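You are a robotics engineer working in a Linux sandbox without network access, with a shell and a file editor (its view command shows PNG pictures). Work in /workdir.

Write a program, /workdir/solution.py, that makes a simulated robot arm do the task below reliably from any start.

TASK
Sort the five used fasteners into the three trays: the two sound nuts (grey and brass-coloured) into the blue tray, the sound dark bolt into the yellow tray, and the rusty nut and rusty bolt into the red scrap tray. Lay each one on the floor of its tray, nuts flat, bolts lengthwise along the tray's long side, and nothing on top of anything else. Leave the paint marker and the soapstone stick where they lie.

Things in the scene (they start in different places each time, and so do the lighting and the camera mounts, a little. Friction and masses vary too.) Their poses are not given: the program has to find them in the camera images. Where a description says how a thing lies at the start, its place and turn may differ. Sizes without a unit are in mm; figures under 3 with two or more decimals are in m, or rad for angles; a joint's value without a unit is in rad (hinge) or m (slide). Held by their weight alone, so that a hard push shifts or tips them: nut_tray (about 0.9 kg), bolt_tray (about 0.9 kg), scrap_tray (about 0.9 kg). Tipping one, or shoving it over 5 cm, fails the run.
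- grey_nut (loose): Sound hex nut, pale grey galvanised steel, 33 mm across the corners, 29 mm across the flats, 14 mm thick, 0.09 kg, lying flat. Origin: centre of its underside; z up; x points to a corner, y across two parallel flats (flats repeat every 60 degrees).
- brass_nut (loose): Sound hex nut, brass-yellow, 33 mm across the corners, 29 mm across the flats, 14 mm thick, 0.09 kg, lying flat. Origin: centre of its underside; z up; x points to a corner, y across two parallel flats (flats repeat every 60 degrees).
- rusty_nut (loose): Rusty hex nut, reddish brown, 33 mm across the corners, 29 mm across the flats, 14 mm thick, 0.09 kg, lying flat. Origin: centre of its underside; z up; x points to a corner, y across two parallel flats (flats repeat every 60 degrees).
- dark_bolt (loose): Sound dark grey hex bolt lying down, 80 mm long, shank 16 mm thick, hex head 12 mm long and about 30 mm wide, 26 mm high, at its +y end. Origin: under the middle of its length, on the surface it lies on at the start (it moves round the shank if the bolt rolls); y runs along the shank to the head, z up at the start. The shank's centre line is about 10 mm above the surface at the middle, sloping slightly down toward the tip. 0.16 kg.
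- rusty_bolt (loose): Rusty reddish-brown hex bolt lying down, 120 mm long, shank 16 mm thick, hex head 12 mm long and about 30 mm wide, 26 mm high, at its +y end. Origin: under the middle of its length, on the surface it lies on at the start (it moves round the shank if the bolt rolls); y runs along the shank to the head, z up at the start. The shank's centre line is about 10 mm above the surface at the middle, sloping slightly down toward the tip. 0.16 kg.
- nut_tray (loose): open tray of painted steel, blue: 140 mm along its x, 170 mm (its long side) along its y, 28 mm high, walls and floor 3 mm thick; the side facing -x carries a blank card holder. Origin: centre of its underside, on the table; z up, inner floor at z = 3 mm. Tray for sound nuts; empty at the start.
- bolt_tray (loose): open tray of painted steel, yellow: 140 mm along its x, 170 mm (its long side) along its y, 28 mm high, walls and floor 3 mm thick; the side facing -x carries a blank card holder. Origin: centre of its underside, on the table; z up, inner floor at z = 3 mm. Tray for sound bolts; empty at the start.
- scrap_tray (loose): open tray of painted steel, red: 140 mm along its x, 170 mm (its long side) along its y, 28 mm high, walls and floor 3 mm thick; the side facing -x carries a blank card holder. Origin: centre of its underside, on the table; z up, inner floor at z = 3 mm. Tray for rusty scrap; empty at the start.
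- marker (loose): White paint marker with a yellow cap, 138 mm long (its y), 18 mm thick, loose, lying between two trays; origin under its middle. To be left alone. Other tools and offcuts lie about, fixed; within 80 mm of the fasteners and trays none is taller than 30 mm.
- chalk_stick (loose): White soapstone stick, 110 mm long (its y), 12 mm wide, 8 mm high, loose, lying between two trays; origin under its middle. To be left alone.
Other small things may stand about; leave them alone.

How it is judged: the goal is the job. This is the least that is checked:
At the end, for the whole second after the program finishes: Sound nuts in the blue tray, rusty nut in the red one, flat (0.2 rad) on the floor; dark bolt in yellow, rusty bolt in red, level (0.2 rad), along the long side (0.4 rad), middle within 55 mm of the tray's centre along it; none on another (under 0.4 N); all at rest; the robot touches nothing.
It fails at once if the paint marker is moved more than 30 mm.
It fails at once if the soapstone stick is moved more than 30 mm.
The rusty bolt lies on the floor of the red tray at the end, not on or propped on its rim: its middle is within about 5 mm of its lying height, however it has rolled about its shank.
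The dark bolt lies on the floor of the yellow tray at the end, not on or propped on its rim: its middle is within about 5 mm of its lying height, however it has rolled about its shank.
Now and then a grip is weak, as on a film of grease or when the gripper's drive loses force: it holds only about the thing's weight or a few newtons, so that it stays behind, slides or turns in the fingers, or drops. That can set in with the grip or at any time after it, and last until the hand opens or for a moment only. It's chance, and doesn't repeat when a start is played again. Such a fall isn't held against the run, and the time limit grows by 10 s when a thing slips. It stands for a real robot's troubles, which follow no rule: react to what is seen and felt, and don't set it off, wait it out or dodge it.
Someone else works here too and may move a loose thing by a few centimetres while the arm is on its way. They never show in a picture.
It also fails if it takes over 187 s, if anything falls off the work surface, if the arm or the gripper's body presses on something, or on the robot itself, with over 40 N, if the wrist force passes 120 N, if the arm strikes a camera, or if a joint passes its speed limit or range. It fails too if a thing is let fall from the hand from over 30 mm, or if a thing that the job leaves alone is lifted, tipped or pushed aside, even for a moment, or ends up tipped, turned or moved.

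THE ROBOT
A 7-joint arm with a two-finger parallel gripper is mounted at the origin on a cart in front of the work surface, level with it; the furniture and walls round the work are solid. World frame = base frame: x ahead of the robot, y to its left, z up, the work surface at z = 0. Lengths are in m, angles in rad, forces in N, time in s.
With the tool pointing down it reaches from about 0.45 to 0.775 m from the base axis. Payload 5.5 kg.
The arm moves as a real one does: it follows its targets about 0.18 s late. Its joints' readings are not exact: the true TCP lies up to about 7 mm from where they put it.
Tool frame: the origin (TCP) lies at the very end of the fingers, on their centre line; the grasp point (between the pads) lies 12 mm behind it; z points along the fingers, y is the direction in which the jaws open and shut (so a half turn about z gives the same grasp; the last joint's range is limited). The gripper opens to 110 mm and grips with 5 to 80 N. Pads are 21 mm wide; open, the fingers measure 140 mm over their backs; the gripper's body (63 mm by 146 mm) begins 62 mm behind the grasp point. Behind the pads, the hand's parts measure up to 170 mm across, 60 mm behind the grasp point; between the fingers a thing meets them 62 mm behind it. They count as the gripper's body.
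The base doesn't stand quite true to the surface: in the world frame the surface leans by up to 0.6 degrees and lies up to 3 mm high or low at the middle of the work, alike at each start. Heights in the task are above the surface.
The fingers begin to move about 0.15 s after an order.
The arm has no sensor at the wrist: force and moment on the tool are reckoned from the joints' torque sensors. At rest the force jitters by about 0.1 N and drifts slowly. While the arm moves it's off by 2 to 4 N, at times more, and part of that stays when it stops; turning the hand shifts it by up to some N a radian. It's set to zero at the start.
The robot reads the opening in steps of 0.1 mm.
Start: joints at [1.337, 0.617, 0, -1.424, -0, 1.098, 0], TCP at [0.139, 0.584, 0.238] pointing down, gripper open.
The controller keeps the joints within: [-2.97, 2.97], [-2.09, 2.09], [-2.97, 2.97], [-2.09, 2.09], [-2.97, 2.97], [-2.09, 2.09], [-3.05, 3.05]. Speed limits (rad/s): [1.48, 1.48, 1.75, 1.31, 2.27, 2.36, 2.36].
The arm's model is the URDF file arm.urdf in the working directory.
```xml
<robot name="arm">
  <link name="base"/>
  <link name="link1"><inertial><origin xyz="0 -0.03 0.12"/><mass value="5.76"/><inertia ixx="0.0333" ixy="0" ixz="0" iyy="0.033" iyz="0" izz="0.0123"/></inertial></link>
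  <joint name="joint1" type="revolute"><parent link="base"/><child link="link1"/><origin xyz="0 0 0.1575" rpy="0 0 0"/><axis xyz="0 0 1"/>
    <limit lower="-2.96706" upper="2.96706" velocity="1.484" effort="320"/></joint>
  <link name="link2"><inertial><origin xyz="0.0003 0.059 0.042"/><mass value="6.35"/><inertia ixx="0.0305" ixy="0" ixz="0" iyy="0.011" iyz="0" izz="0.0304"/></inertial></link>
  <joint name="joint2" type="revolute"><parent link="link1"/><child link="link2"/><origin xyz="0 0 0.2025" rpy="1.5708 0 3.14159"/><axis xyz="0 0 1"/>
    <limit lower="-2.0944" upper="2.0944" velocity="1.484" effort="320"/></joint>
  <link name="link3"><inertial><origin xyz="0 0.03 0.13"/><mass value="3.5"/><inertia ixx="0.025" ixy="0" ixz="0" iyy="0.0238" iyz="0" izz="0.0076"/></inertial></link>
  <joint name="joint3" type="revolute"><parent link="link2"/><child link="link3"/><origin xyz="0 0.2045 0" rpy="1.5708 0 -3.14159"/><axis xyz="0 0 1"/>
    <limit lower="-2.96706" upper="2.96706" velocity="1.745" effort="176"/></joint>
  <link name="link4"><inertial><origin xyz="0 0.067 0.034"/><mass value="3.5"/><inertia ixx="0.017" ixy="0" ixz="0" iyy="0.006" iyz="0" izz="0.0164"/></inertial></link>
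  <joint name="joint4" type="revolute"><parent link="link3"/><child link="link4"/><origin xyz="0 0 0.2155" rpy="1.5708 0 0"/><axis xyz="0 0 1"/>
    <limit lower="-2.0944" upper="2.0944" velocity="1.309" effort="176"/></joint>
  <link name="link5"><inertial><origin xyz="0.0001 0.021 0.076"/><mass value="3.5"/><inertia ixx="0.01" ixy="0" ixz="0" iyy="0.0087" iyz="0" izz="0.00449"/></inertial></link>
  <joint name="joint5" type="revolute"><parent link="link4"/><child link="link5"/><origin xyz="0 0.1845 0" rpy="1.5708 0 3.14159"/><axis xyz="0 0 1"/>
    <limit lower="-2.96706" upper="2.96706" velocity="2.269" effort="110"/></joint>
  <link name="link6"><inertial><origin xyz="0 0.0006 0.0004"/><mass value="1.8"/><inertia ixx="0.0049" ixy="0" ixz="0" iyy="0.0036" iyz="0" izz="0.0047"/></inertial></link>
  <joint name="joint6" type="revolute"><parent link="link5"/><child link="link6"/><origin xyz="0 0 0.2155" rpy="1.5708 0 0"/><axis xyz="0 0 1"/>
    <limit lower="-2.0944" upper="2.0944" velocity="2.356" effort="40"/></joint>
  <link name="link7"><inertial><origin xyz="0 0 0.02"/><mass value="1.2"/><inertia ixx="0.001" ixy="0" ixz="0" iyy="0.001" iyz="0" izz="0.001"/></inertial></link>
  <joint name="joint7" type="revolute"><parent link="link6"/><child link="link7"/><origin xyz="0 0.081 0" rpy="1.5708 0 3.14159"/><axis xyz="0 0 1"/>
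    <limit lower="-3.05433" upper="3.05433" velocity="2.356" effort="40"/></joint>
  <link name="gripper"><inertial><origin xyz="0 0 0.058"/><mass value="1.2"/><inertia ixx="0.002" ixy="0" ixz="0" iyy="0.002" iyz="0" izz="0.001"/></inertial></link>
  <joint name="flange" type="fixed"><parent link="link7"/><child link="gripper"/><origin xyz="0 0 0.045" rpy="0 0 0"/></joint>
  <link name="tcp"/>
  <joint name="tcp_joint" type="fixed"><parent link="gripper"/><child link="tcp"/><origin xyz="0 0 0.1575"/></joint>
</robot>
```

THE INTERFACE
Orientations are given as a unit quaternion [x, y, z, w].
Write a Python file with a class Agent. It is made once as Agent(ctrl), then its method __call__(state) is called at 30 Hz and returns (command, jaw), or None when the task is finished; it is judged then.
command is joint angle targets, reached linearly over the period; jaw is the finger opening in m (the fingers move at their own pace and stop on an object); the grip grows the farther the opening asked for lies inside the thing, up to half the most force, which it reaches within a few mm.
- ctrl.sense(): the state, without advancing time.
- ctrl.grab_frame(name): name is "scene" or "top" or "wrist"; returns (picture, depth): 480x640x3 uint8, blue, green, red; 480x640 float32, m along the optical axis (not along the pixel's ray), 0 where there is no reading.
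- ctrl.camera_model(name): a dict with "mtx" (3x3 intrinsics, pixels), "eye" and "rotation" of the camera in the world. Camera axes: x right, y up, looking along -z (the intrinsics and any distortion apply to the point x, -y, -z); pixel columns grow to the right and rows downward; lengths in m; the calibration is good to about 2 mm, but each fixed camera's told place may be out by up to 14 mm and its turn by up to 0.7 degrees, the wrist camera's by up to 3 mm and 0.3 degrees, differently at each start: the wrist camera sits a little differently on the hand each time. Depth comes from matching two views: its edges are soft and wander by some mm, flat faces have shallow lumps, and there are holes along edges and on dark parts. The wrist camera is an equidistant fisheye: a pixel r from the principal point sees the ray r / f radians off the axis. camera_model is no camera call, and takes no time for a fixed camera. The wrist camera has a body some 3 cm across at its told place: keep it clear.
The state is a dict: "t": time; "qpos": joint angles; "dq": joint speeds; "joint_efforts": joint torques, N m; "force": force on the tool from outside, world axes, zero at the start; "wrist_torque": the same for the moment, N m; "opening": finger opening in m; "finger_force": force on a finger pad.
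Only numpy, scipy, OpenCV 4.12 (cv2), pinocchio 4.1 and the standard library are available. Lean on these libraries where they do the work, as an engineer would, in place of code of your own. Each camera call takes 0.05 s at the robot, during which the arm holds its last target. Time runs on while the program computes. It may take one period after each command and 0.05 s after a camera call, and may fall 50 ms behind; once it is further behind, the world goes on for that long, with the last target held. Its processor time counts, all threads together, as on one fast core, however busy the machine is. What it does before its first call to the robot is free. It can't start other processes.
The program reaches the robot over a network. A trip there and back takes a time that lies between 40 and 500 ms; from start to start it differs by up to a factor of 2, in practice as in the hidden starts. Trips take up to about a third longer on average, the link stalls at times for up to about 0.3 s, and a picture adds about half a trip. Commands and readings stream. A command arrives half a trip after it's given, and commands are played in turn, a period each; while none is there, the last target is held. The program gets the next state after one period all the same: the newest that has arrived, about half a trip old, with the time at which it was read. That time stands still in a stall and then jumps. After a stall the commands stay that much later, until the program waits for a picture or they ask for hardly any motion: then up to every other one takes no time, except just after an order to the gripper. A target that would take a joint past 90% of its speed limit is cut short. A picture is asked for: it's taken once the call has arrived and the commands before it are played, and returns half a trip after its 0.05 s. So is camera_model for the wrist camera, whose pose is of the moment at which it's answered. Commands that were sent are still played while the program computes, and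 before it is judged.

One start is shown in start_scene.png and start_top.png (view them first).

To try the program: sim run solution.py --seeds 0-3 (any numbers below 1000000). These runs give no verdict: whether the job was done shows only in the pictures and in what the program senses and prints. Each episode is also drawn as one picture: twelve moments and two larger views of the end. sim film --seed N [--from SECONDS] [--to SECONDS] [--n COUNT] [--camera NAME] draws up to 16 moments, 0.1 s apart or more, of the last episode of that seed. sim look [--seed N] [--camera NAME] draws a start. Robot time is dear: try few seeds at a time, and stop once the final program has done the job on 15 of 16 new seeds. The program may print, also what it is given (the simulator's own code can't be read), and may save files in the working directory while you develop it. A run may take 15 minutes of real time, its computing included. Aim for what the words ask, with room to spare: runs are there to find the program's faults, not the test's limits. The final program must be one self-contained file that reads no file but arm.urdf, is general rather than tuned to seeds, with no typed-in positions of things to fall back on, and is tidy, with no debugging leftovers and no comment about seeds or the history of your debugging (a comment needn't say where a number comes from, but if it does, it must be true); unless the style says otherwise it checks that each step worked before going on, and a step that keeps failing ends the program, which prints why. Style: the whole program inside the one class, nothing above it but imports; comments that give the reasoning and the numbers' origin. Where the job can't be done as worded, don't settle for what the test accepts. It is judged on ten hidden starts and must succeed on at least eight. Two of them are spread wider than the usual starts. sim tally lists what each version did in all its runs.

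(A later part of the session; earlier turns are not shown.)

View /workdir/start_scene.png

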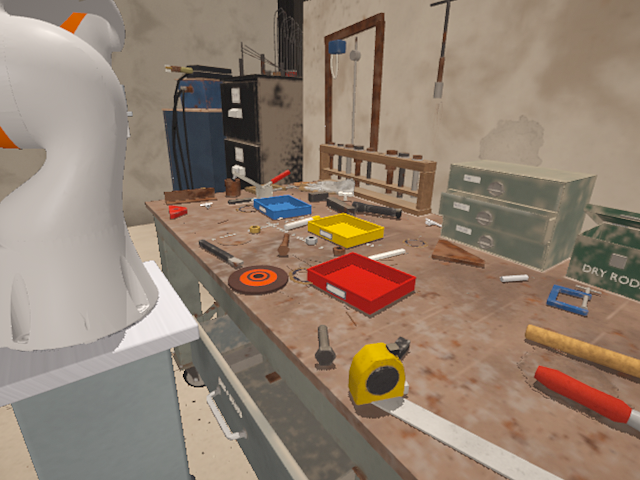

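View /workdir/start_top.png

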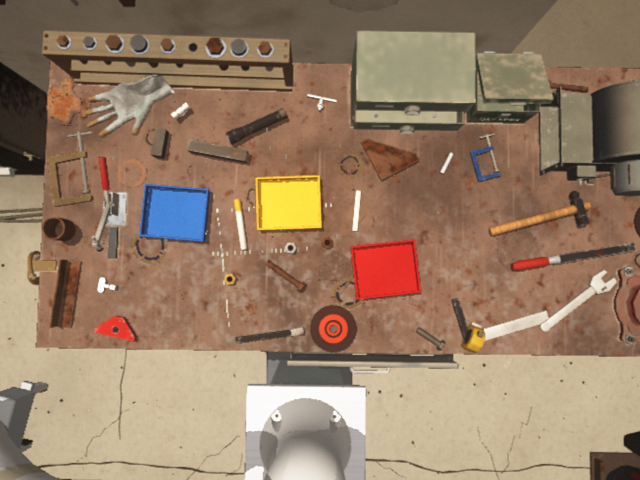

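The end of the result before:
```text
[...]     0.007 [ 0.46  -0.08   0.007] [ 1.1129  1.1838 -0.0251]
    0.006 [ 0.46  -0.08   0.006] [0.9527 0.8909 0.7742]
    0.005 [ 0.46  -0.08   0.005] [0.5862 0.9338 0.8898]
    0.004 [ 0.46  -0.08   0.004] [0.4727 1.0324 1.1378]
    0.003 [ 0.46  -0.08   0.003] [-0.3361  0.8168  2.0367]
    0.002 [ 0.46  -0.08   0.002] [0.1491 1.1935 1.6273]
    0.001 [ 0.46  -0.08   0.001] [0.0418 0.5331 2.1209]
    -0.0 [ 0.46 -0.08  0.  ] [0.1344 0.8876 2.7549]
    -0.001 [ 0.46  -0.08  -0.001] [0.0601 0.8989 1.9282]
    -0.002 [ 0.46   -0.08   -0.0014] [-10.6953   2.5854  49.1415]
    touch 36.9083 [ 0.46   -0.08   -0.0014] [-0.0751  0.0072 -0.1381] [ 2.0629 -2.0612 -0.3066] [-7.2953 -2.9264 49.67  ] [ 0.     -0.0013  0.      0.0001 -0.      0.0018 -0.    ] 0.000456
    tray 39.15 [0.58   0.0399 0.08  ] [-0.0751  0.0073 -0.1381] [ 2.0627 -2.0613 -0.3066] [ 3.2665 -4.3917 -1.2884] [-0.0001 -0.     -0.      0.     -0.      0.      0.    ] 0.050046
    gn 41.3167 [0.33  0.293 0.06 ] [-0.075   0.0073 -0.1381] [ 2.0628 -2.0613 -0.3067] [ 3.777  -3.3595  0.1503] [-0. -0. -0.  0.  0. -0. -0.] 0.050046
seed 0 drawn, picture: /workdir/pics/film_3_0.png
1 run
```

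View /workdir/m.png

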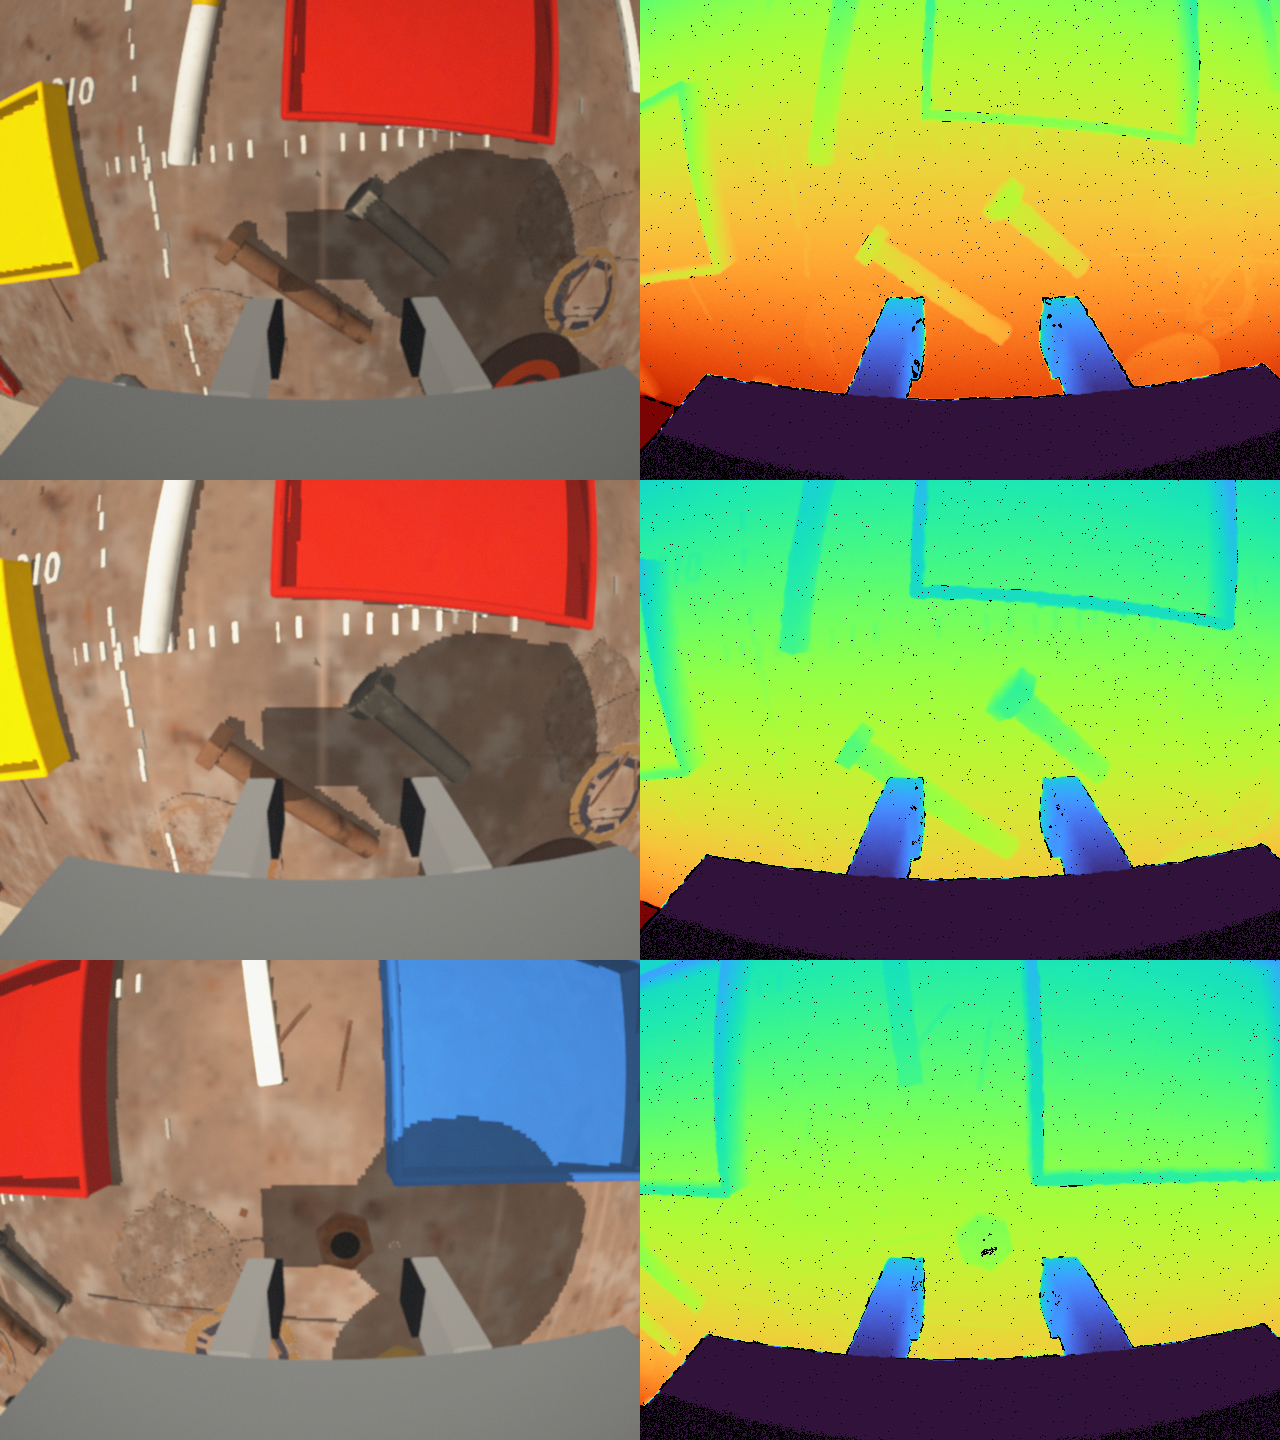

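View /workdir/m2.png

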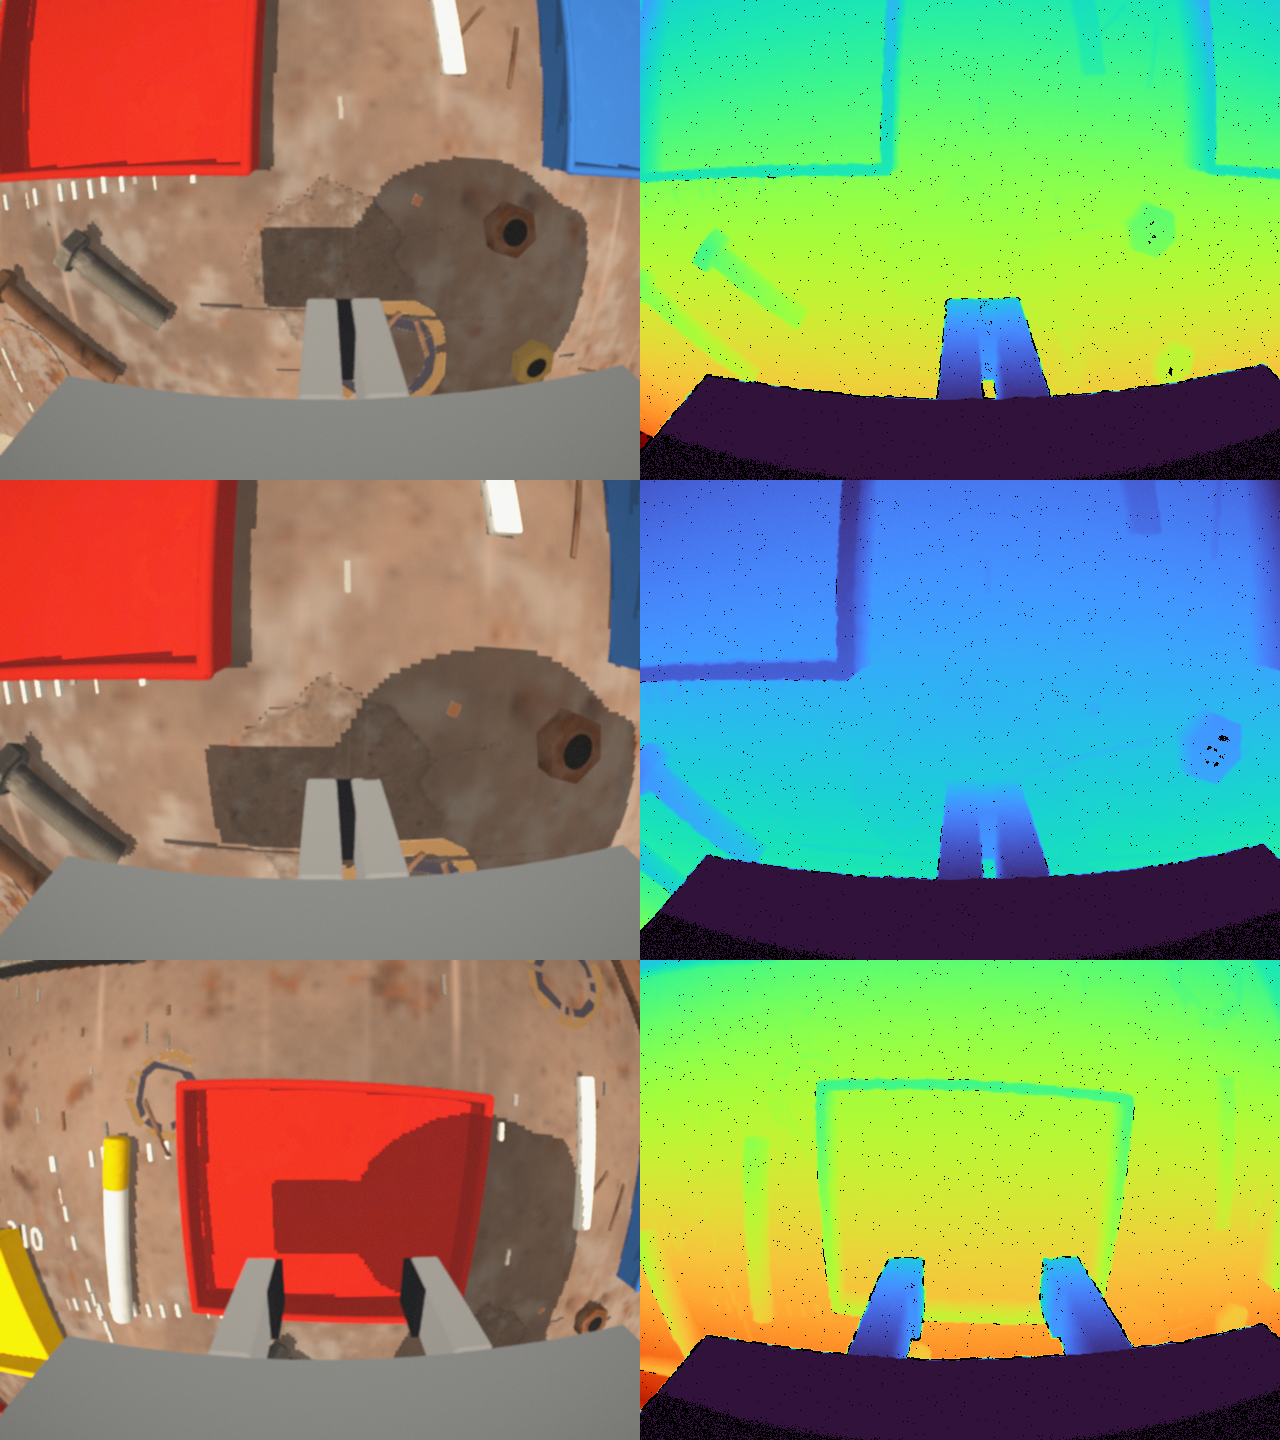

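```bash
cd /workdir; cat > dev/v2.py <<'E'
import numpy as np,cv2,pickle,pinocchio as pin
from scipy.spatial.transform import Rotation as R
np.set_printoptions(precision=4,suppress=True)
m=pin.buildModelFromUrdf('arm.urdf');dd=m.createData()
top,fr,log=pickle.load(open('data/p1.pkl','rb'))
o=[];o2=[]
for tag,(im,z),c,st in fr:
    pin.framesForwardKinematics(m,dd,st['qpos']);T=dd.oMf[m.getFrameId('tcp')]
    K=c['mtx'];v,u=np.mgrid[:480,:640]
    a=(u-K[0,2])/K[0,0];b=(v-K[1,2])/K[1,1];th=np.hypot(a,b);k=np.tan(th)/th
    P=np.stack([a*k*z,-b*k*z,-z],-1)@R.from_quat(c['rotation']).as_matrix().T+c['eye']
    Pt=(P-T.translation)@T.rotation
    ok=(z>0)&(np.abs(P[...,2])<0.012)
    p=P[ok]-[*T.translation[:2],0];A=np.c_[p[:,:2],np.ones(len(p))];w=np.ones(len(p),bool)
    for t in (.004,.002,.0015,.001,.001):
        x=np.linalg.lstsq(A[w],p[w,2],rcond=None)[0];w=np.abs(A@x-p[:,2])<t
    print(tag,x*1000,np.std((A@x-p[:,2])[w]),w.mean())
    h=P[...,2]-((P[...,:2]-T.translation[:2])@x[:2]+x[2])
    hv=cv2.applyColorMap(np.clip((h+0.004)/0.024*255,0,255).astype(np.uint8),cv2.COLORMAP_TURBO);hv[z==0]=0
    o.append(hv)
    f=(z>0)&(Pt[...,2]<0.008)&(Pt[...,2]>-0.05)&(np.abs(Pt[...,0])<0.03)&(np.abs(Pt[...,1])<0.08)
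    if tag in('bolts','closed','rn'):
        I=np.zeros((600,1600,3),np.uint8);q=Pt[f]
        I[((q[:,2]+0.05)*1e4).astype(int),((q[:,1]+0.05)*1e4).astype(int).clip(0,999)]=255
        I[((q[:,2]+0.05)*1e4).astype(int),((q[:,0]+0.13)*1e4).astype(int).clip(0,1599)]=255
        I[500]=(0,0,255);I[:,500]=(0,0,255);I[:,1300]=(0,0,255);o2.append(I)
    if tag.startswith('rn') :
        n=(z>0)&(h>0.012)&(h<0.016)&(np.hypot(P[...,0]-.49,P[...,1]+.176)<0.025); print('  nut',P[n].mean(0),np.median(h[n]))
cv2.imwrite('m.png',np.vstack([np.hstack([o[1],o[2]]),np.hstack([o[4],o[5]]),np.hstack([o[11],o[12]])]))
cv2.imwrite('m2.png',np.vstack(o2[:1]+o2[2:]))
E
python3 dev/v2.py
```

View /workdir/m.png

View /workdir/m2.png

```text
high [-1.7977 -5.1016 -0.6447] 0.0005198280004364274 0.5433938701620554
bolts [-2.6796 -3.6647 -0.4134] 0.0005062538798228265 0.590381813426981
boltslow [-2.6828 -4.1014 -0.5207] 0.0005049783815988016 0.6069281827764009
rn [2.5633 1.2364 1.0899] 0.0005295054116025543 0.43773467559652274
  nut [ 0.4856 -0.1789  0.0154] 0.014384602027161466
rnlow [ 8.5891 -0.7325  0.9352] 0.0005632874812502398 0.3774779469065723
  nut [ 0.4862 -0.1786  0.0152] 0.014395266813510384
rnlow90 [-9.2768 -1.9007  0.5111] 0.0005080550386286873 0.6271141309337985
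  nut [ 0.4854 -0.1789  0.0152] 0.014751421893296306
rnlow-90 [ 2.1029 -5.7176  0.5239] 0.0004958593820552744 0.606702140734031
  nut [ 0.4865 -0.1797  0.0152] 0.01474245373314647
bn [-3.2785  2.4555  0.7906] 0.0005000971271554977 0.7041643516199255
closed [2.022  2.2043 0.5189] 0.0005363576413446385 0.4897642992693369
closedlow [-2.2522  3.185   0.2848] 0.0005205426518065832 0.5727248184567797
touch [-3.4075  2.8105  0.1696] 0.0005180528240918142 0.5879820781421848
tray [-4.4624 -2.5158 -0.4181] 0.0005010606024470449 0.5676089429916656
gn [-0.4443 -6.0156 -1.8362] 0.0004996847331057591 0.6485924488796259
```

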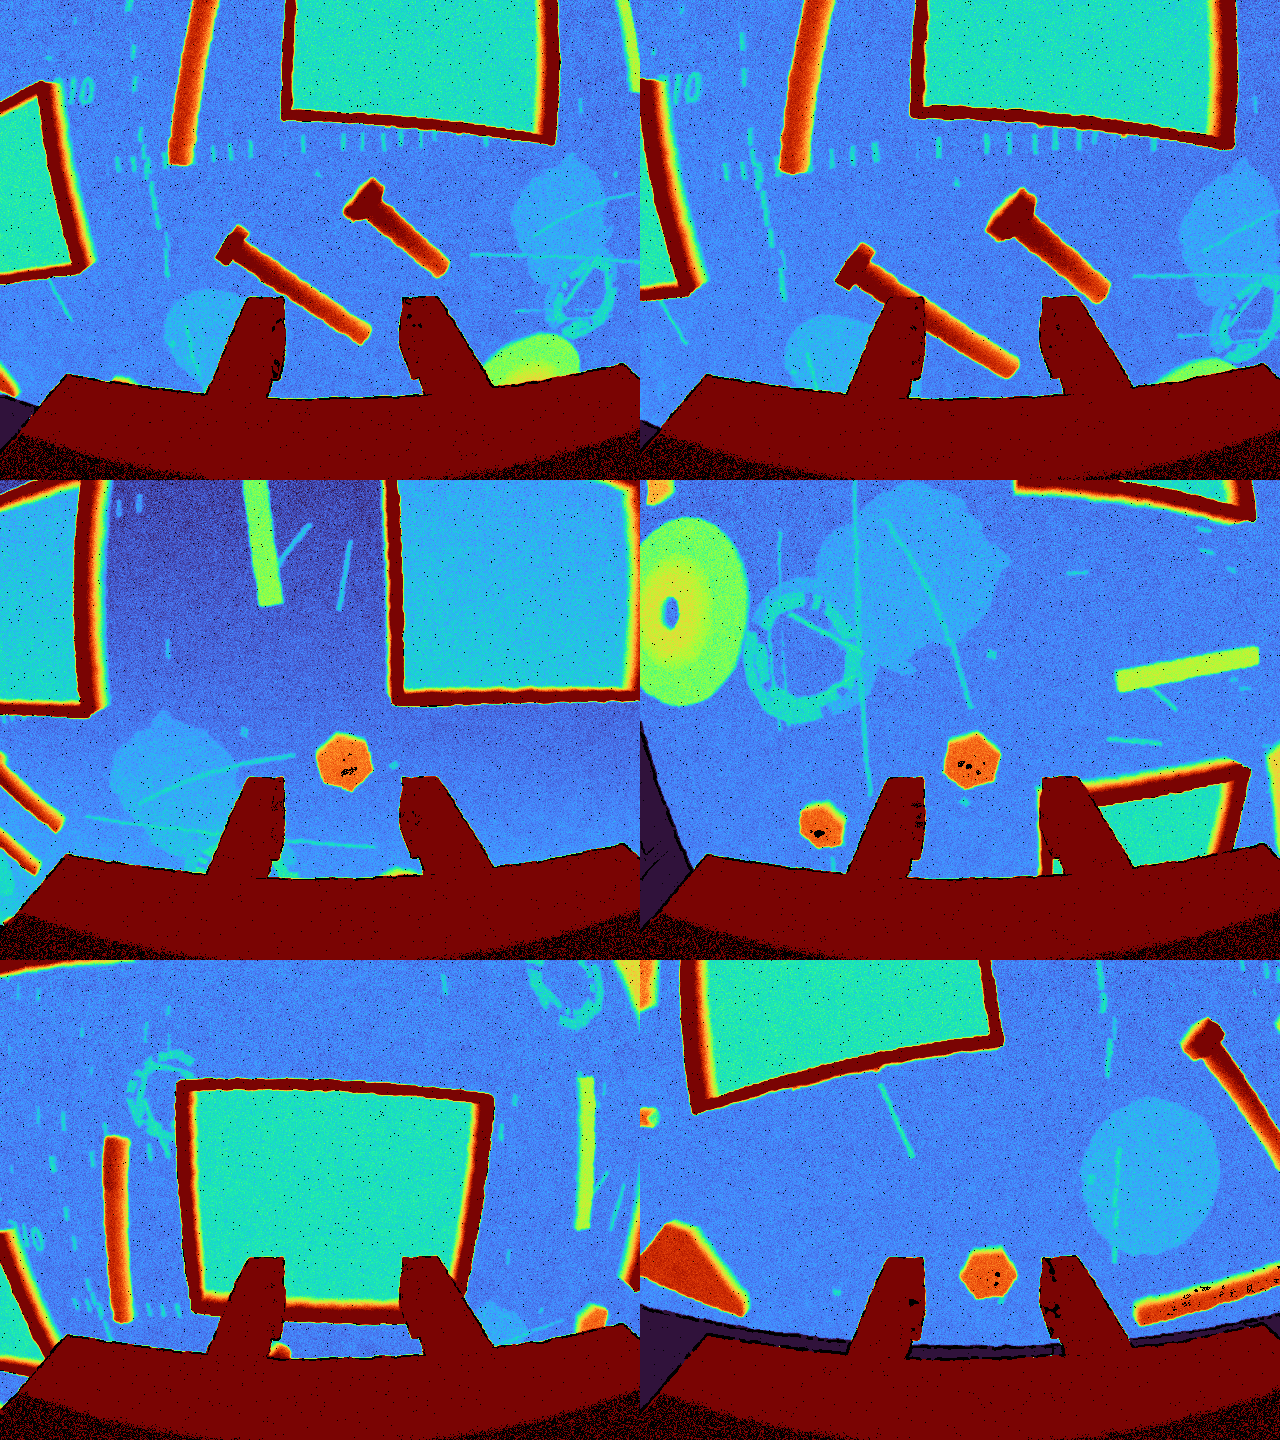

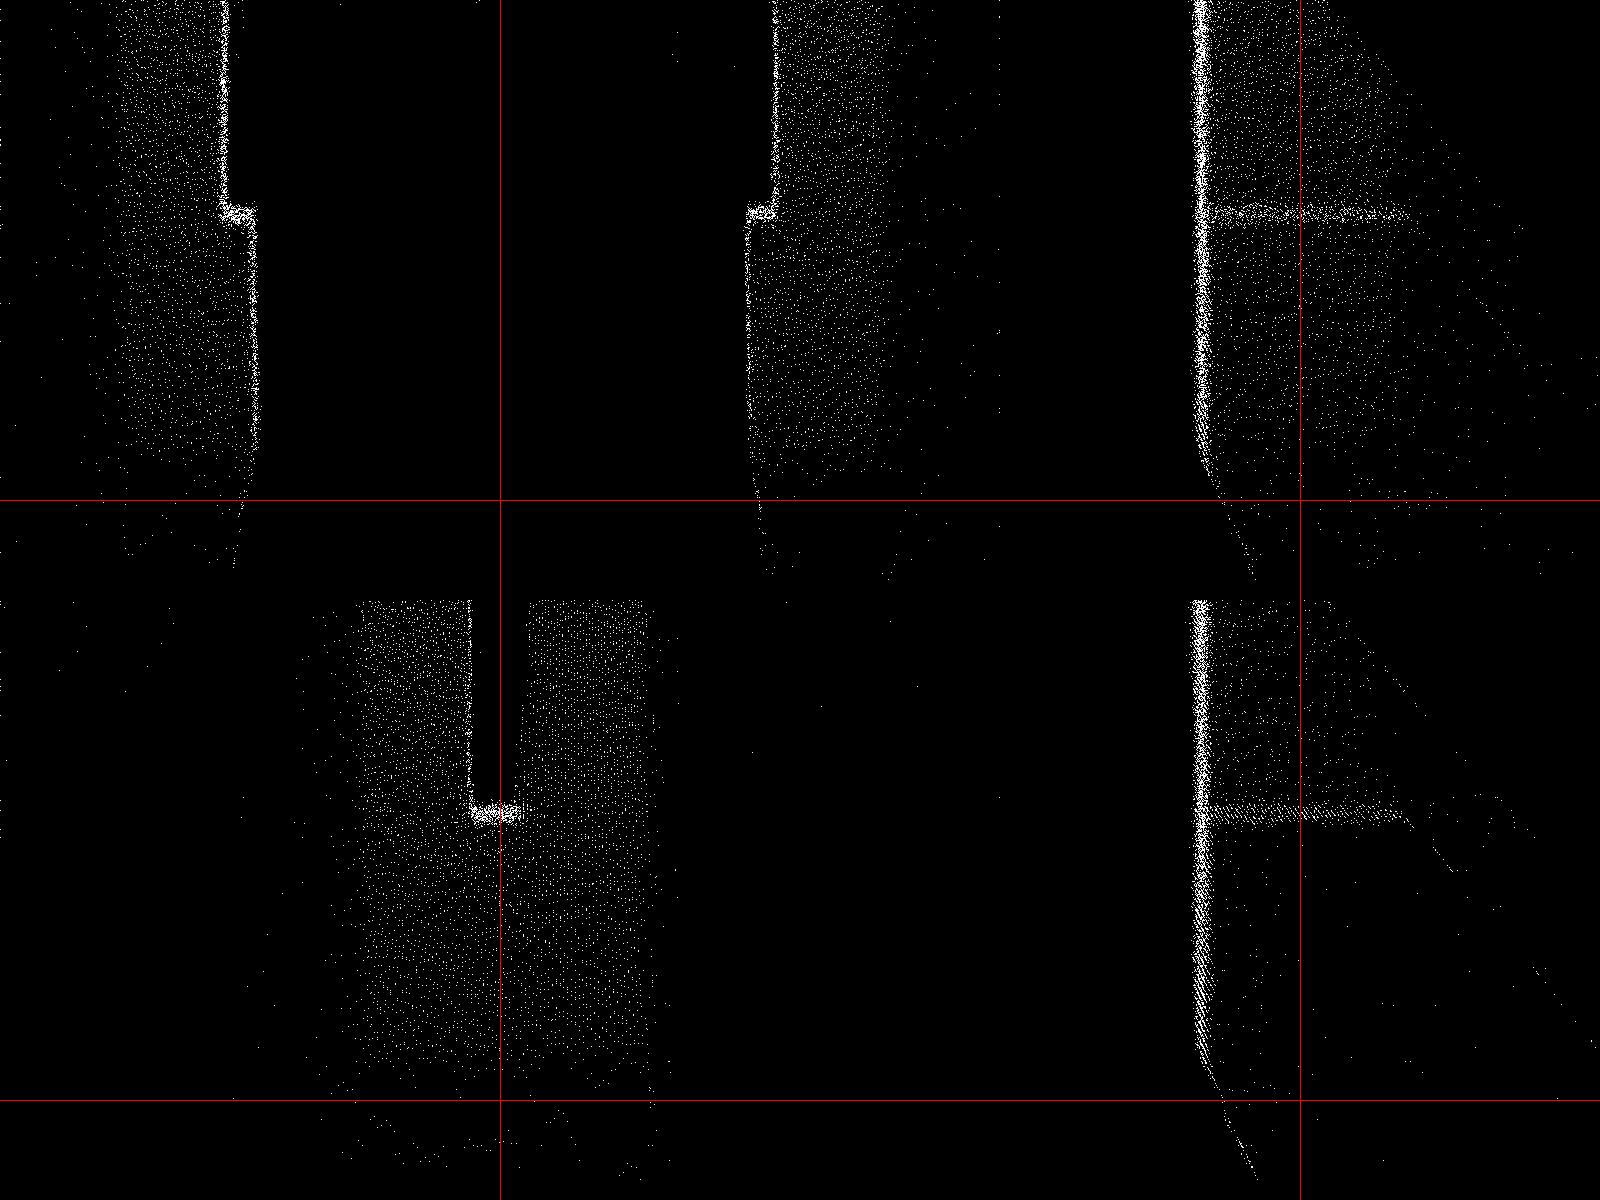

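```bash
cd /workdir; cat > dev/probe2.py <<'E'
import numpy as np, pickle, os
class Agent:
    def __init__(s, ctrl):
        s.c=ctrl; s.n=0; s.q=ctrl.sense()['qpos']
    def __call__(s,st):
        s.n+=1
        if s.n<30: return s.q,0.05
        d={n:(s.c.grab_frame(n),s.c.camera_model(n)) for n in('top','wrist')}; d['st']=s.c.sense()
        k=int(abs(d['top'][1]['eye'][0])*1e6)
        pickle.dump(d,open(f'data/p2_{k}.pkl','wb')); print(k,d['st']['t'],d['st']['opening'])
E
sim run dev/probe2.py --seeds 0-11 | grep -v -e peaks -e printed
python3 - <<'E'
import numpy as np,cv2,pickle
from scipy.spatial.transform import Rotation as R
top,fr,log=pickle.load(open('data/p1.pkl','rb'))
for st,q,j in log[40:100:2]: print(round(st['t'],3),round(st['qpos'][0],4),round(q[0],4),j,round(st['opening'],4))
(im,z),c=top
K=c['mtx'];v,u=np.mgrid[:480,:640]
z=cv2.medianBlur(z,3)
P=np.stack([(u-K[0,2])/K[0,0]*z,-(v-K[1,2])/K[1,1]*z,-z],-1)@R.from_quat(c['rotation']).as_matrix().T+c['eye']
P=P[z>0];H=np.full((500,800),-1.)
i=((1.1-P[:,0])/.002).astype(int);j=((0.8-P[:,1])/.002).astype(int);ok=(i>=0)&(i<500)&(j>=0)&(j<800)
np.maximum.at(H,(i[ok],j[ok]),P[ok,2]-0.008);H=cv2.dilate(H,np.ones((2,2)))
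hv=cv2.applyColorMap(np.clip(H/0.12*255,0,255).astype(np.uint8),cv2.COLORMAP_TURBO)
for r in(.41,.775): cv2.circle(hv,(400,550),int(r/.002),(255,255,255))
cv2.imwrite('m.png',cv2.resize(hv,None,fx=1.6,fy=1.6))
E
```

View /workdir/m.png

```text
seed 0: ran (2.88 s)
    457879 1.5167 0.050046
seed 1: ran (3.28 s)
    447783 1.875 0.050046
seed 2: ran (3.04 s)
    440990 1.6583 0.050046
seed 3: ran (2.93 s)
    455324 1.5667 0.050046
seed 4: ran (2.87 s)
    451628 1.5083 0.050046
seed 5: ran (2.88 s)
    428494 1.5167 0.050046
seed 6: ran (3.0 s)
    432723 1.625 0.050046
seed 7: ran (3.15 s)
    447094 1.75 0.050046
seed 8: ran (2.86 s)
    427189 1.5 0.050046
seed 9: ran (2.93 s)
    431155 1.5583 0.050046
seed 10: ran (2.94 s)
    441698 1.575 0.050046
seed 11: ran (2.96 s)
    425099 1.5833 0.050046
seed 0 drawn, picture: /workdir/pics/film_15_0.png
seed 1 drawn, picture: /workdir/pics/film_15_1.png
seed 2 drawn, picture: /workdir/pics/film_15_2.png
seed 3 drawn, picture: /workdir/pics/film_15_3.png
seed 4 drawn, picture: /workdir/pics/film_15_4.png
seed 5 drawn, picture: /workdir/pics/film_15_5.png
seed 6 drawn, picture: /workdir/pics/film_15_6.png
seed 7 drawn, picture: /workdir/pics/film_15_7.png
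seed 8 drawn, picture: /workdir/pics/film_15_8.png
seed 9 drawn, picture: /workdir/pics/film_15_9.png
seed 10 drawn, picture: /workdir/pics/film_15_10.png
seed 11 drawn, picture: /workdir/pics/film_15_11.png
12 run
1.517 0.6956 0.4831 0.11 0.11
1.583 0.6386 0.4563 0.11 0.11
1.65 0.5872 0.4373 0.11 0.11
1.717 0.5424 0.4256 0.11 0.11
1.783 0.5049 0.4199 0.11 0.11
1.85 0.4749 0.4183 0.11 0.11
1.917 0.4527 0.4182 0.11 0.11
1.983 0.4374 0.4182 0.11 0.11
2.05 0.4281 0.4182 0.11 0.11
2.117 0.423 0.4182 0.11 0.11
2.183 0.4205 0.4182 0.11 0.11
2.25 0.4193 0.4182 0.11 0.11
2.317 0.4187 0.4182 0.11 0.11
2.383 0.4184 0.4182 0.11 0.11
2.45 0.4183 0.4182 0.11 0.11
2.883 0.4182 0.4179 0.05 0.11
2.95 0.4182 0.4113 0.05 0.11
3.008 0.4182 0.3919 0.05 0.11
3.083 0.418 0.3601 0.05 0.11
3.15 0.4158 0.3208 0.05 0.1069
3.217 0.4076 0.2816 0.05 0.0871
3.283 0.3903 0.2497 0.05 0.0626
3.35 0.3637 0.2304 0.05 0.0531
3.417 0.331 0.2237 0.05 0.0507
3.483 0.2973 0.2234 0.05 0.0502
3.55 0.2682 0.2234 0.05 0.05
3.617 0.2474 0.2234 0.05 0.05
3.683 0.2354 0.2234 0.05 0.05
3.75 0.2292 0.2234 0.05 0.05
3.817 0.2262 0.2234 0.05 0.05
```

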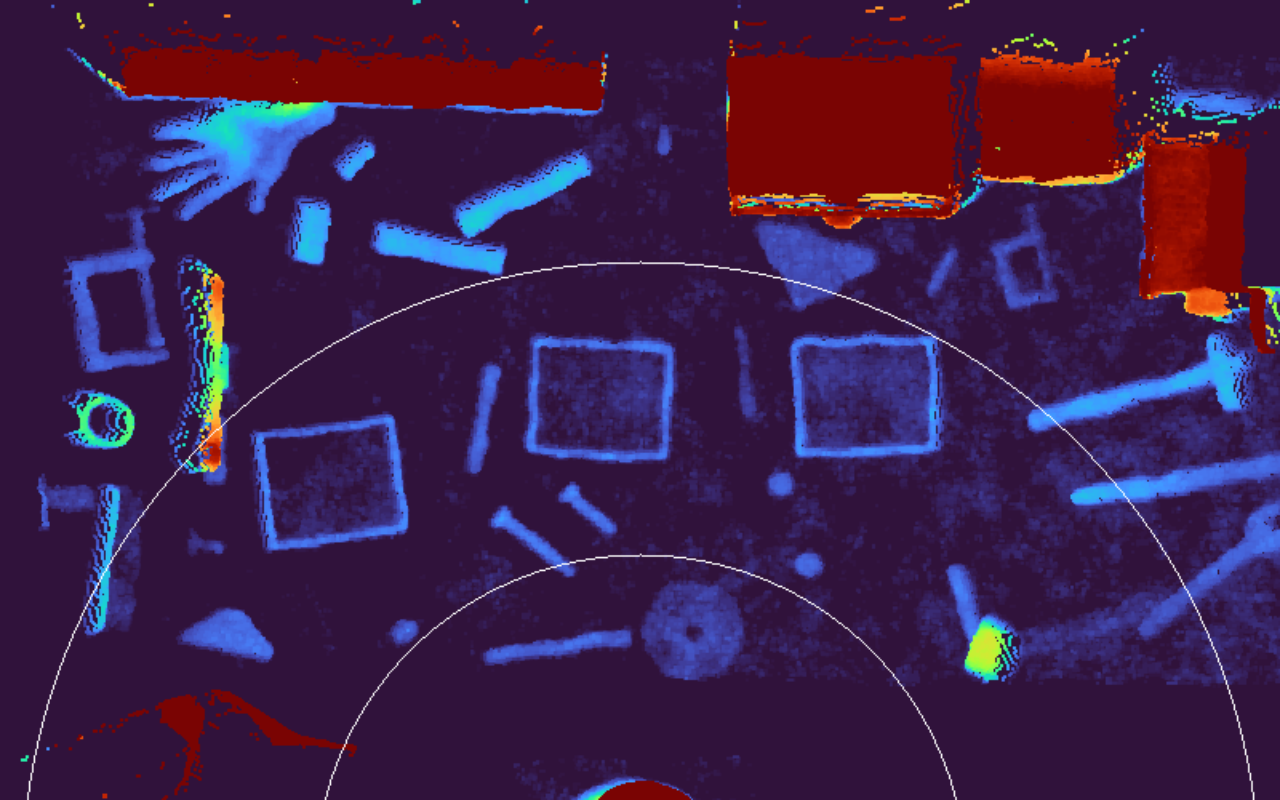

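```bash
cd /workdir; cat > dev/v3.py <<'E'
import numpy as np,cv2,pickle,glob,pinocchio as pin
from scipy.spatial.transform import Rotation as R
np.set_printoptions(precision=2,suppress=True)
m=pin.buildModelFromUrdf('arm.urdf');dd=m.createData()
ks=[457879,447783,440990,455324,451628,428494,432723,447094,427189,431155,441698,425099]
A=[];o=[]
for k in ks:
    d=pickle.load(open(f'data/p2_{k}.pkl','rb'));(im,z),c=d['wrist'];st=d['st'];w=st['opening']/2
    pin.framesForwardKinematics(m,dd,st['qpos']);T=dd.oMf[m.getFrameId('tcp')]
    K=c['mtx'];v,u=np.mgrid[:480,:640]
    a=(u-K[0,2])/K[0,0];b=(v-K[1,2])/K[1,1];th=np.hypot(a,b);k=np.tan(th)/th
    P=np.stack([a*k*z,-b*k*z,-z],-1)@R.from_quat(c['rotation']).as_matrix().T+c['eye']
    x,y,zz=((P-T.translation)@T.rotation)[z>0].T
    s=(zz>-.045)&(zz<-.01)&(abs(y)>w+.006)&(abs(y)<w+.01)&(abs(x)<.02);dx=np.median(x[s])
    s=(zz>-.022)&(zz<-.008)&(x>dx+.003)&(x<dx+.015)&(abs(abs(y)-w)<.006);l,r=np.median(y[s&(y>0)]),np.median(y[s&(y<0)]);dy=(l+r)/2
    s=(zz>-.036)&(zz<-.02)&(x>dx+.003)&(x<dx+.017)&(abs(abs(y-dy)-(l-r)/2-.0014)<.0007);dz=np.median(zz[s])
    A.append([dx,dy,dz,l-r]);print(np.array(A[-1])*1e3,s.sum(),np.percentile(zz[s],[25,75])*1e3)
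    o.append(cv2.resize(d['top'][0][0][120:360,110:510],None,fx=1.5,fy=1.5))
print(np.mean(A,0)*1e3,np.std(A,0)*1e3)
cv2.imwrite('m.png',np.vstack([np.hstack(o[i:i+3]) for i in range(0,12,3)]))
E
python3 dev/v3.py
```

View /workdir/m.png

```text
[ -9.93   0.16 -28.57  49.53] 205 [-28.99 -28.22]
[-10.     3.11 -27.54  49.31] 244 [-27.98 -27.23]
[ -8.84   0.66 -26.71  49.52] 206 [-27.06 -26.28]
[-11.41   0.9  -28.49  49.62] 205 [-28.89 -28.13]
[-11.87   1.07 -24.81  49.22] 233 [-25.25 -24.46]
[-12.99   0.29 -25.42  49.71] 232 [-25.68 -25.09]
[-11.02   0.08 -29.11  49.31] 234 [-29.43 -28.62]
[-10.98   1.85 -27.39  49.75] 222 [-27.76 -27.08]
[-10.31   2.13 -27.67  49.62] 220 [-28.   -27.26]
[-11.23  -0.26 -28.03  49.21] 250 [-28.41 -27.72]
[ -9.41   2.96 -25.61  49.35] 183 [-26.01 -25.32]
[ -8.83   0.3  -26.21  49.37] 233 [-26.6  -25.85]
[-10.57   1.1  -27.13  49.46] [1.2  1.1  1.32 0.18]
```

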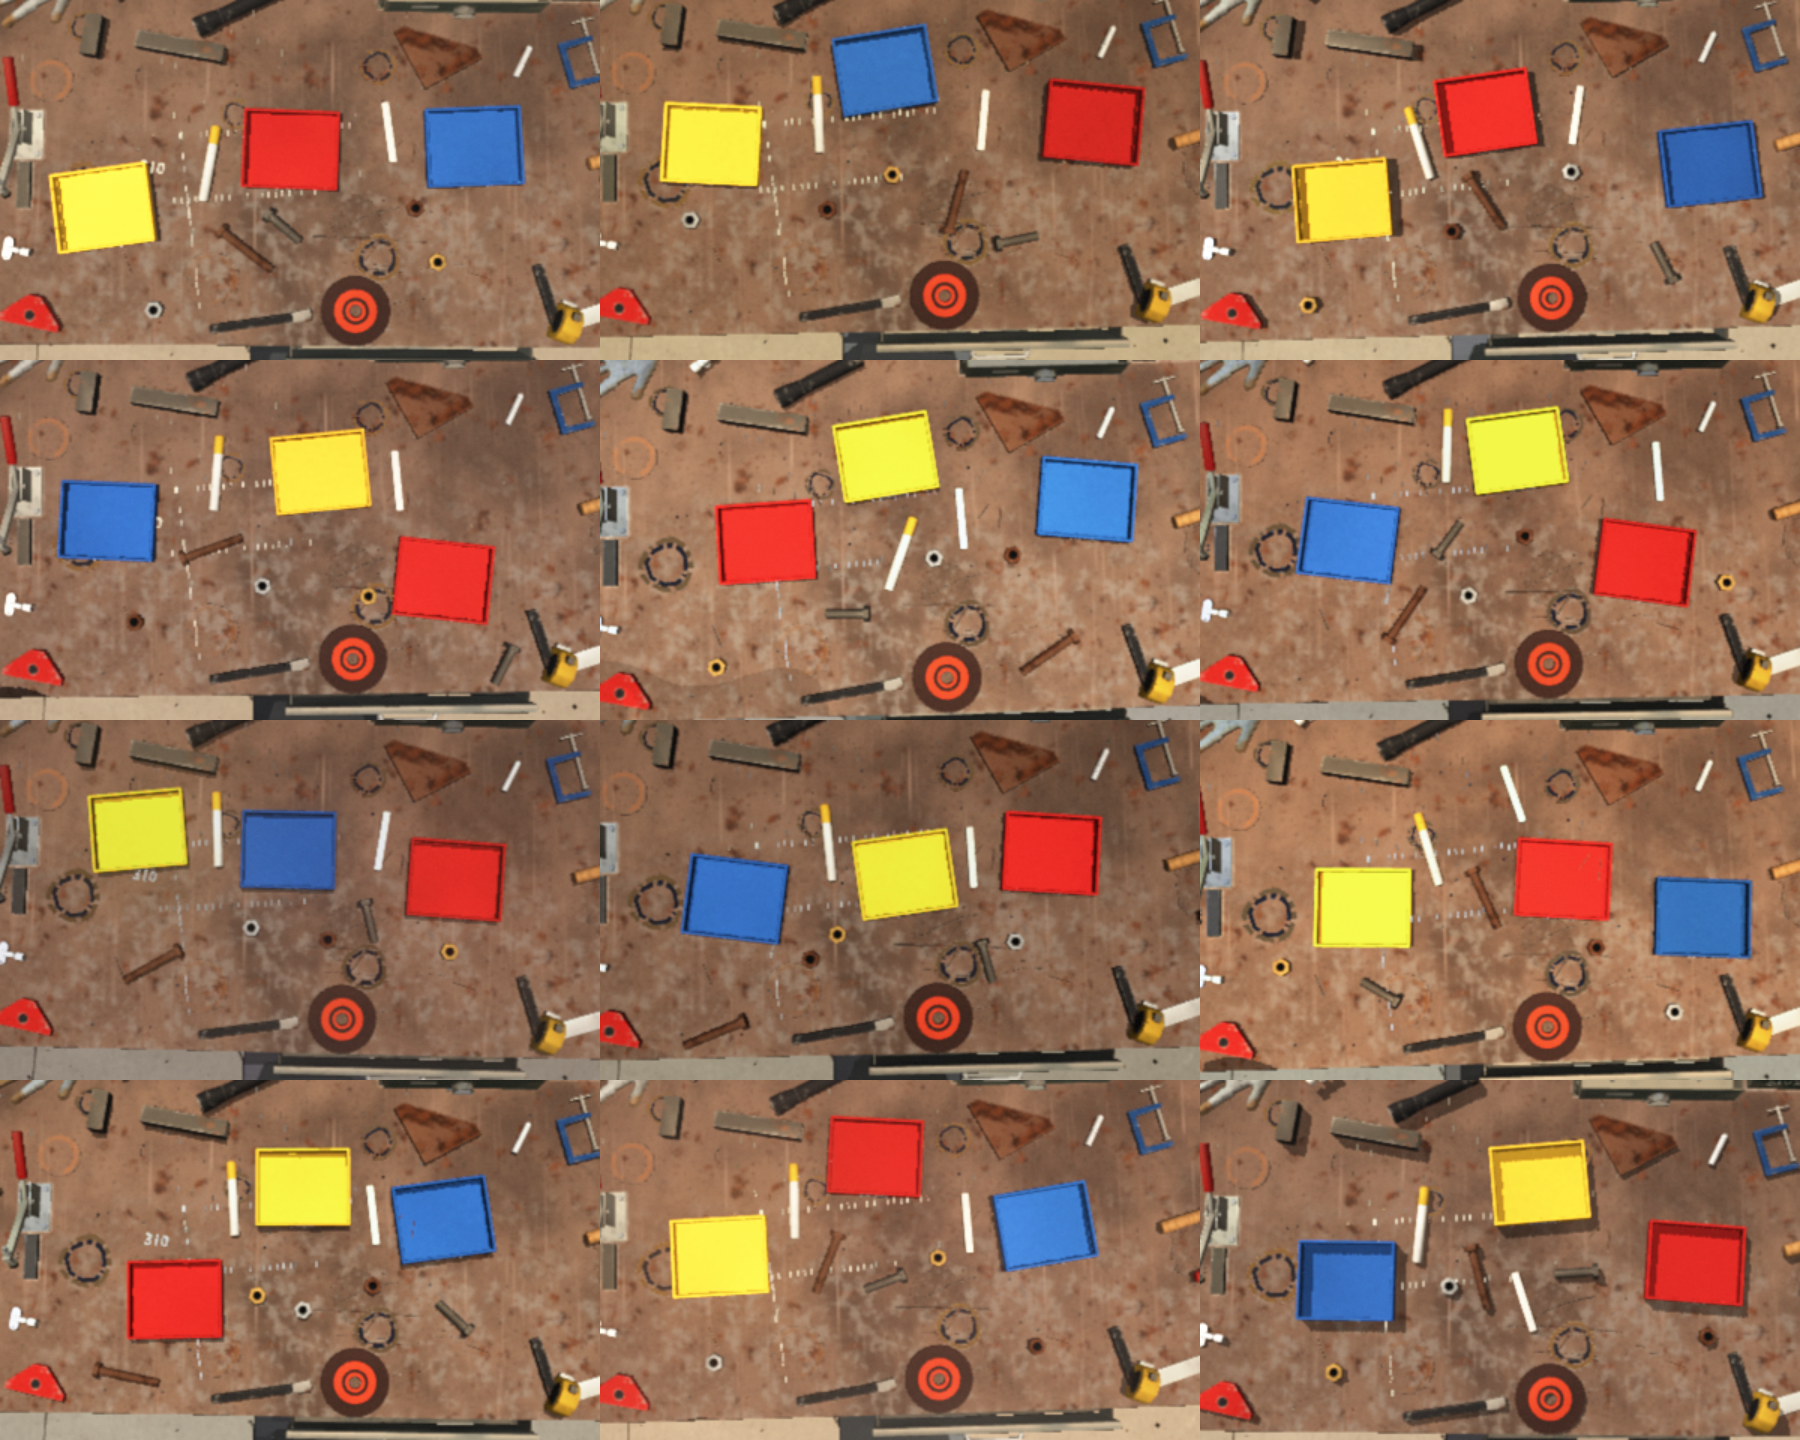

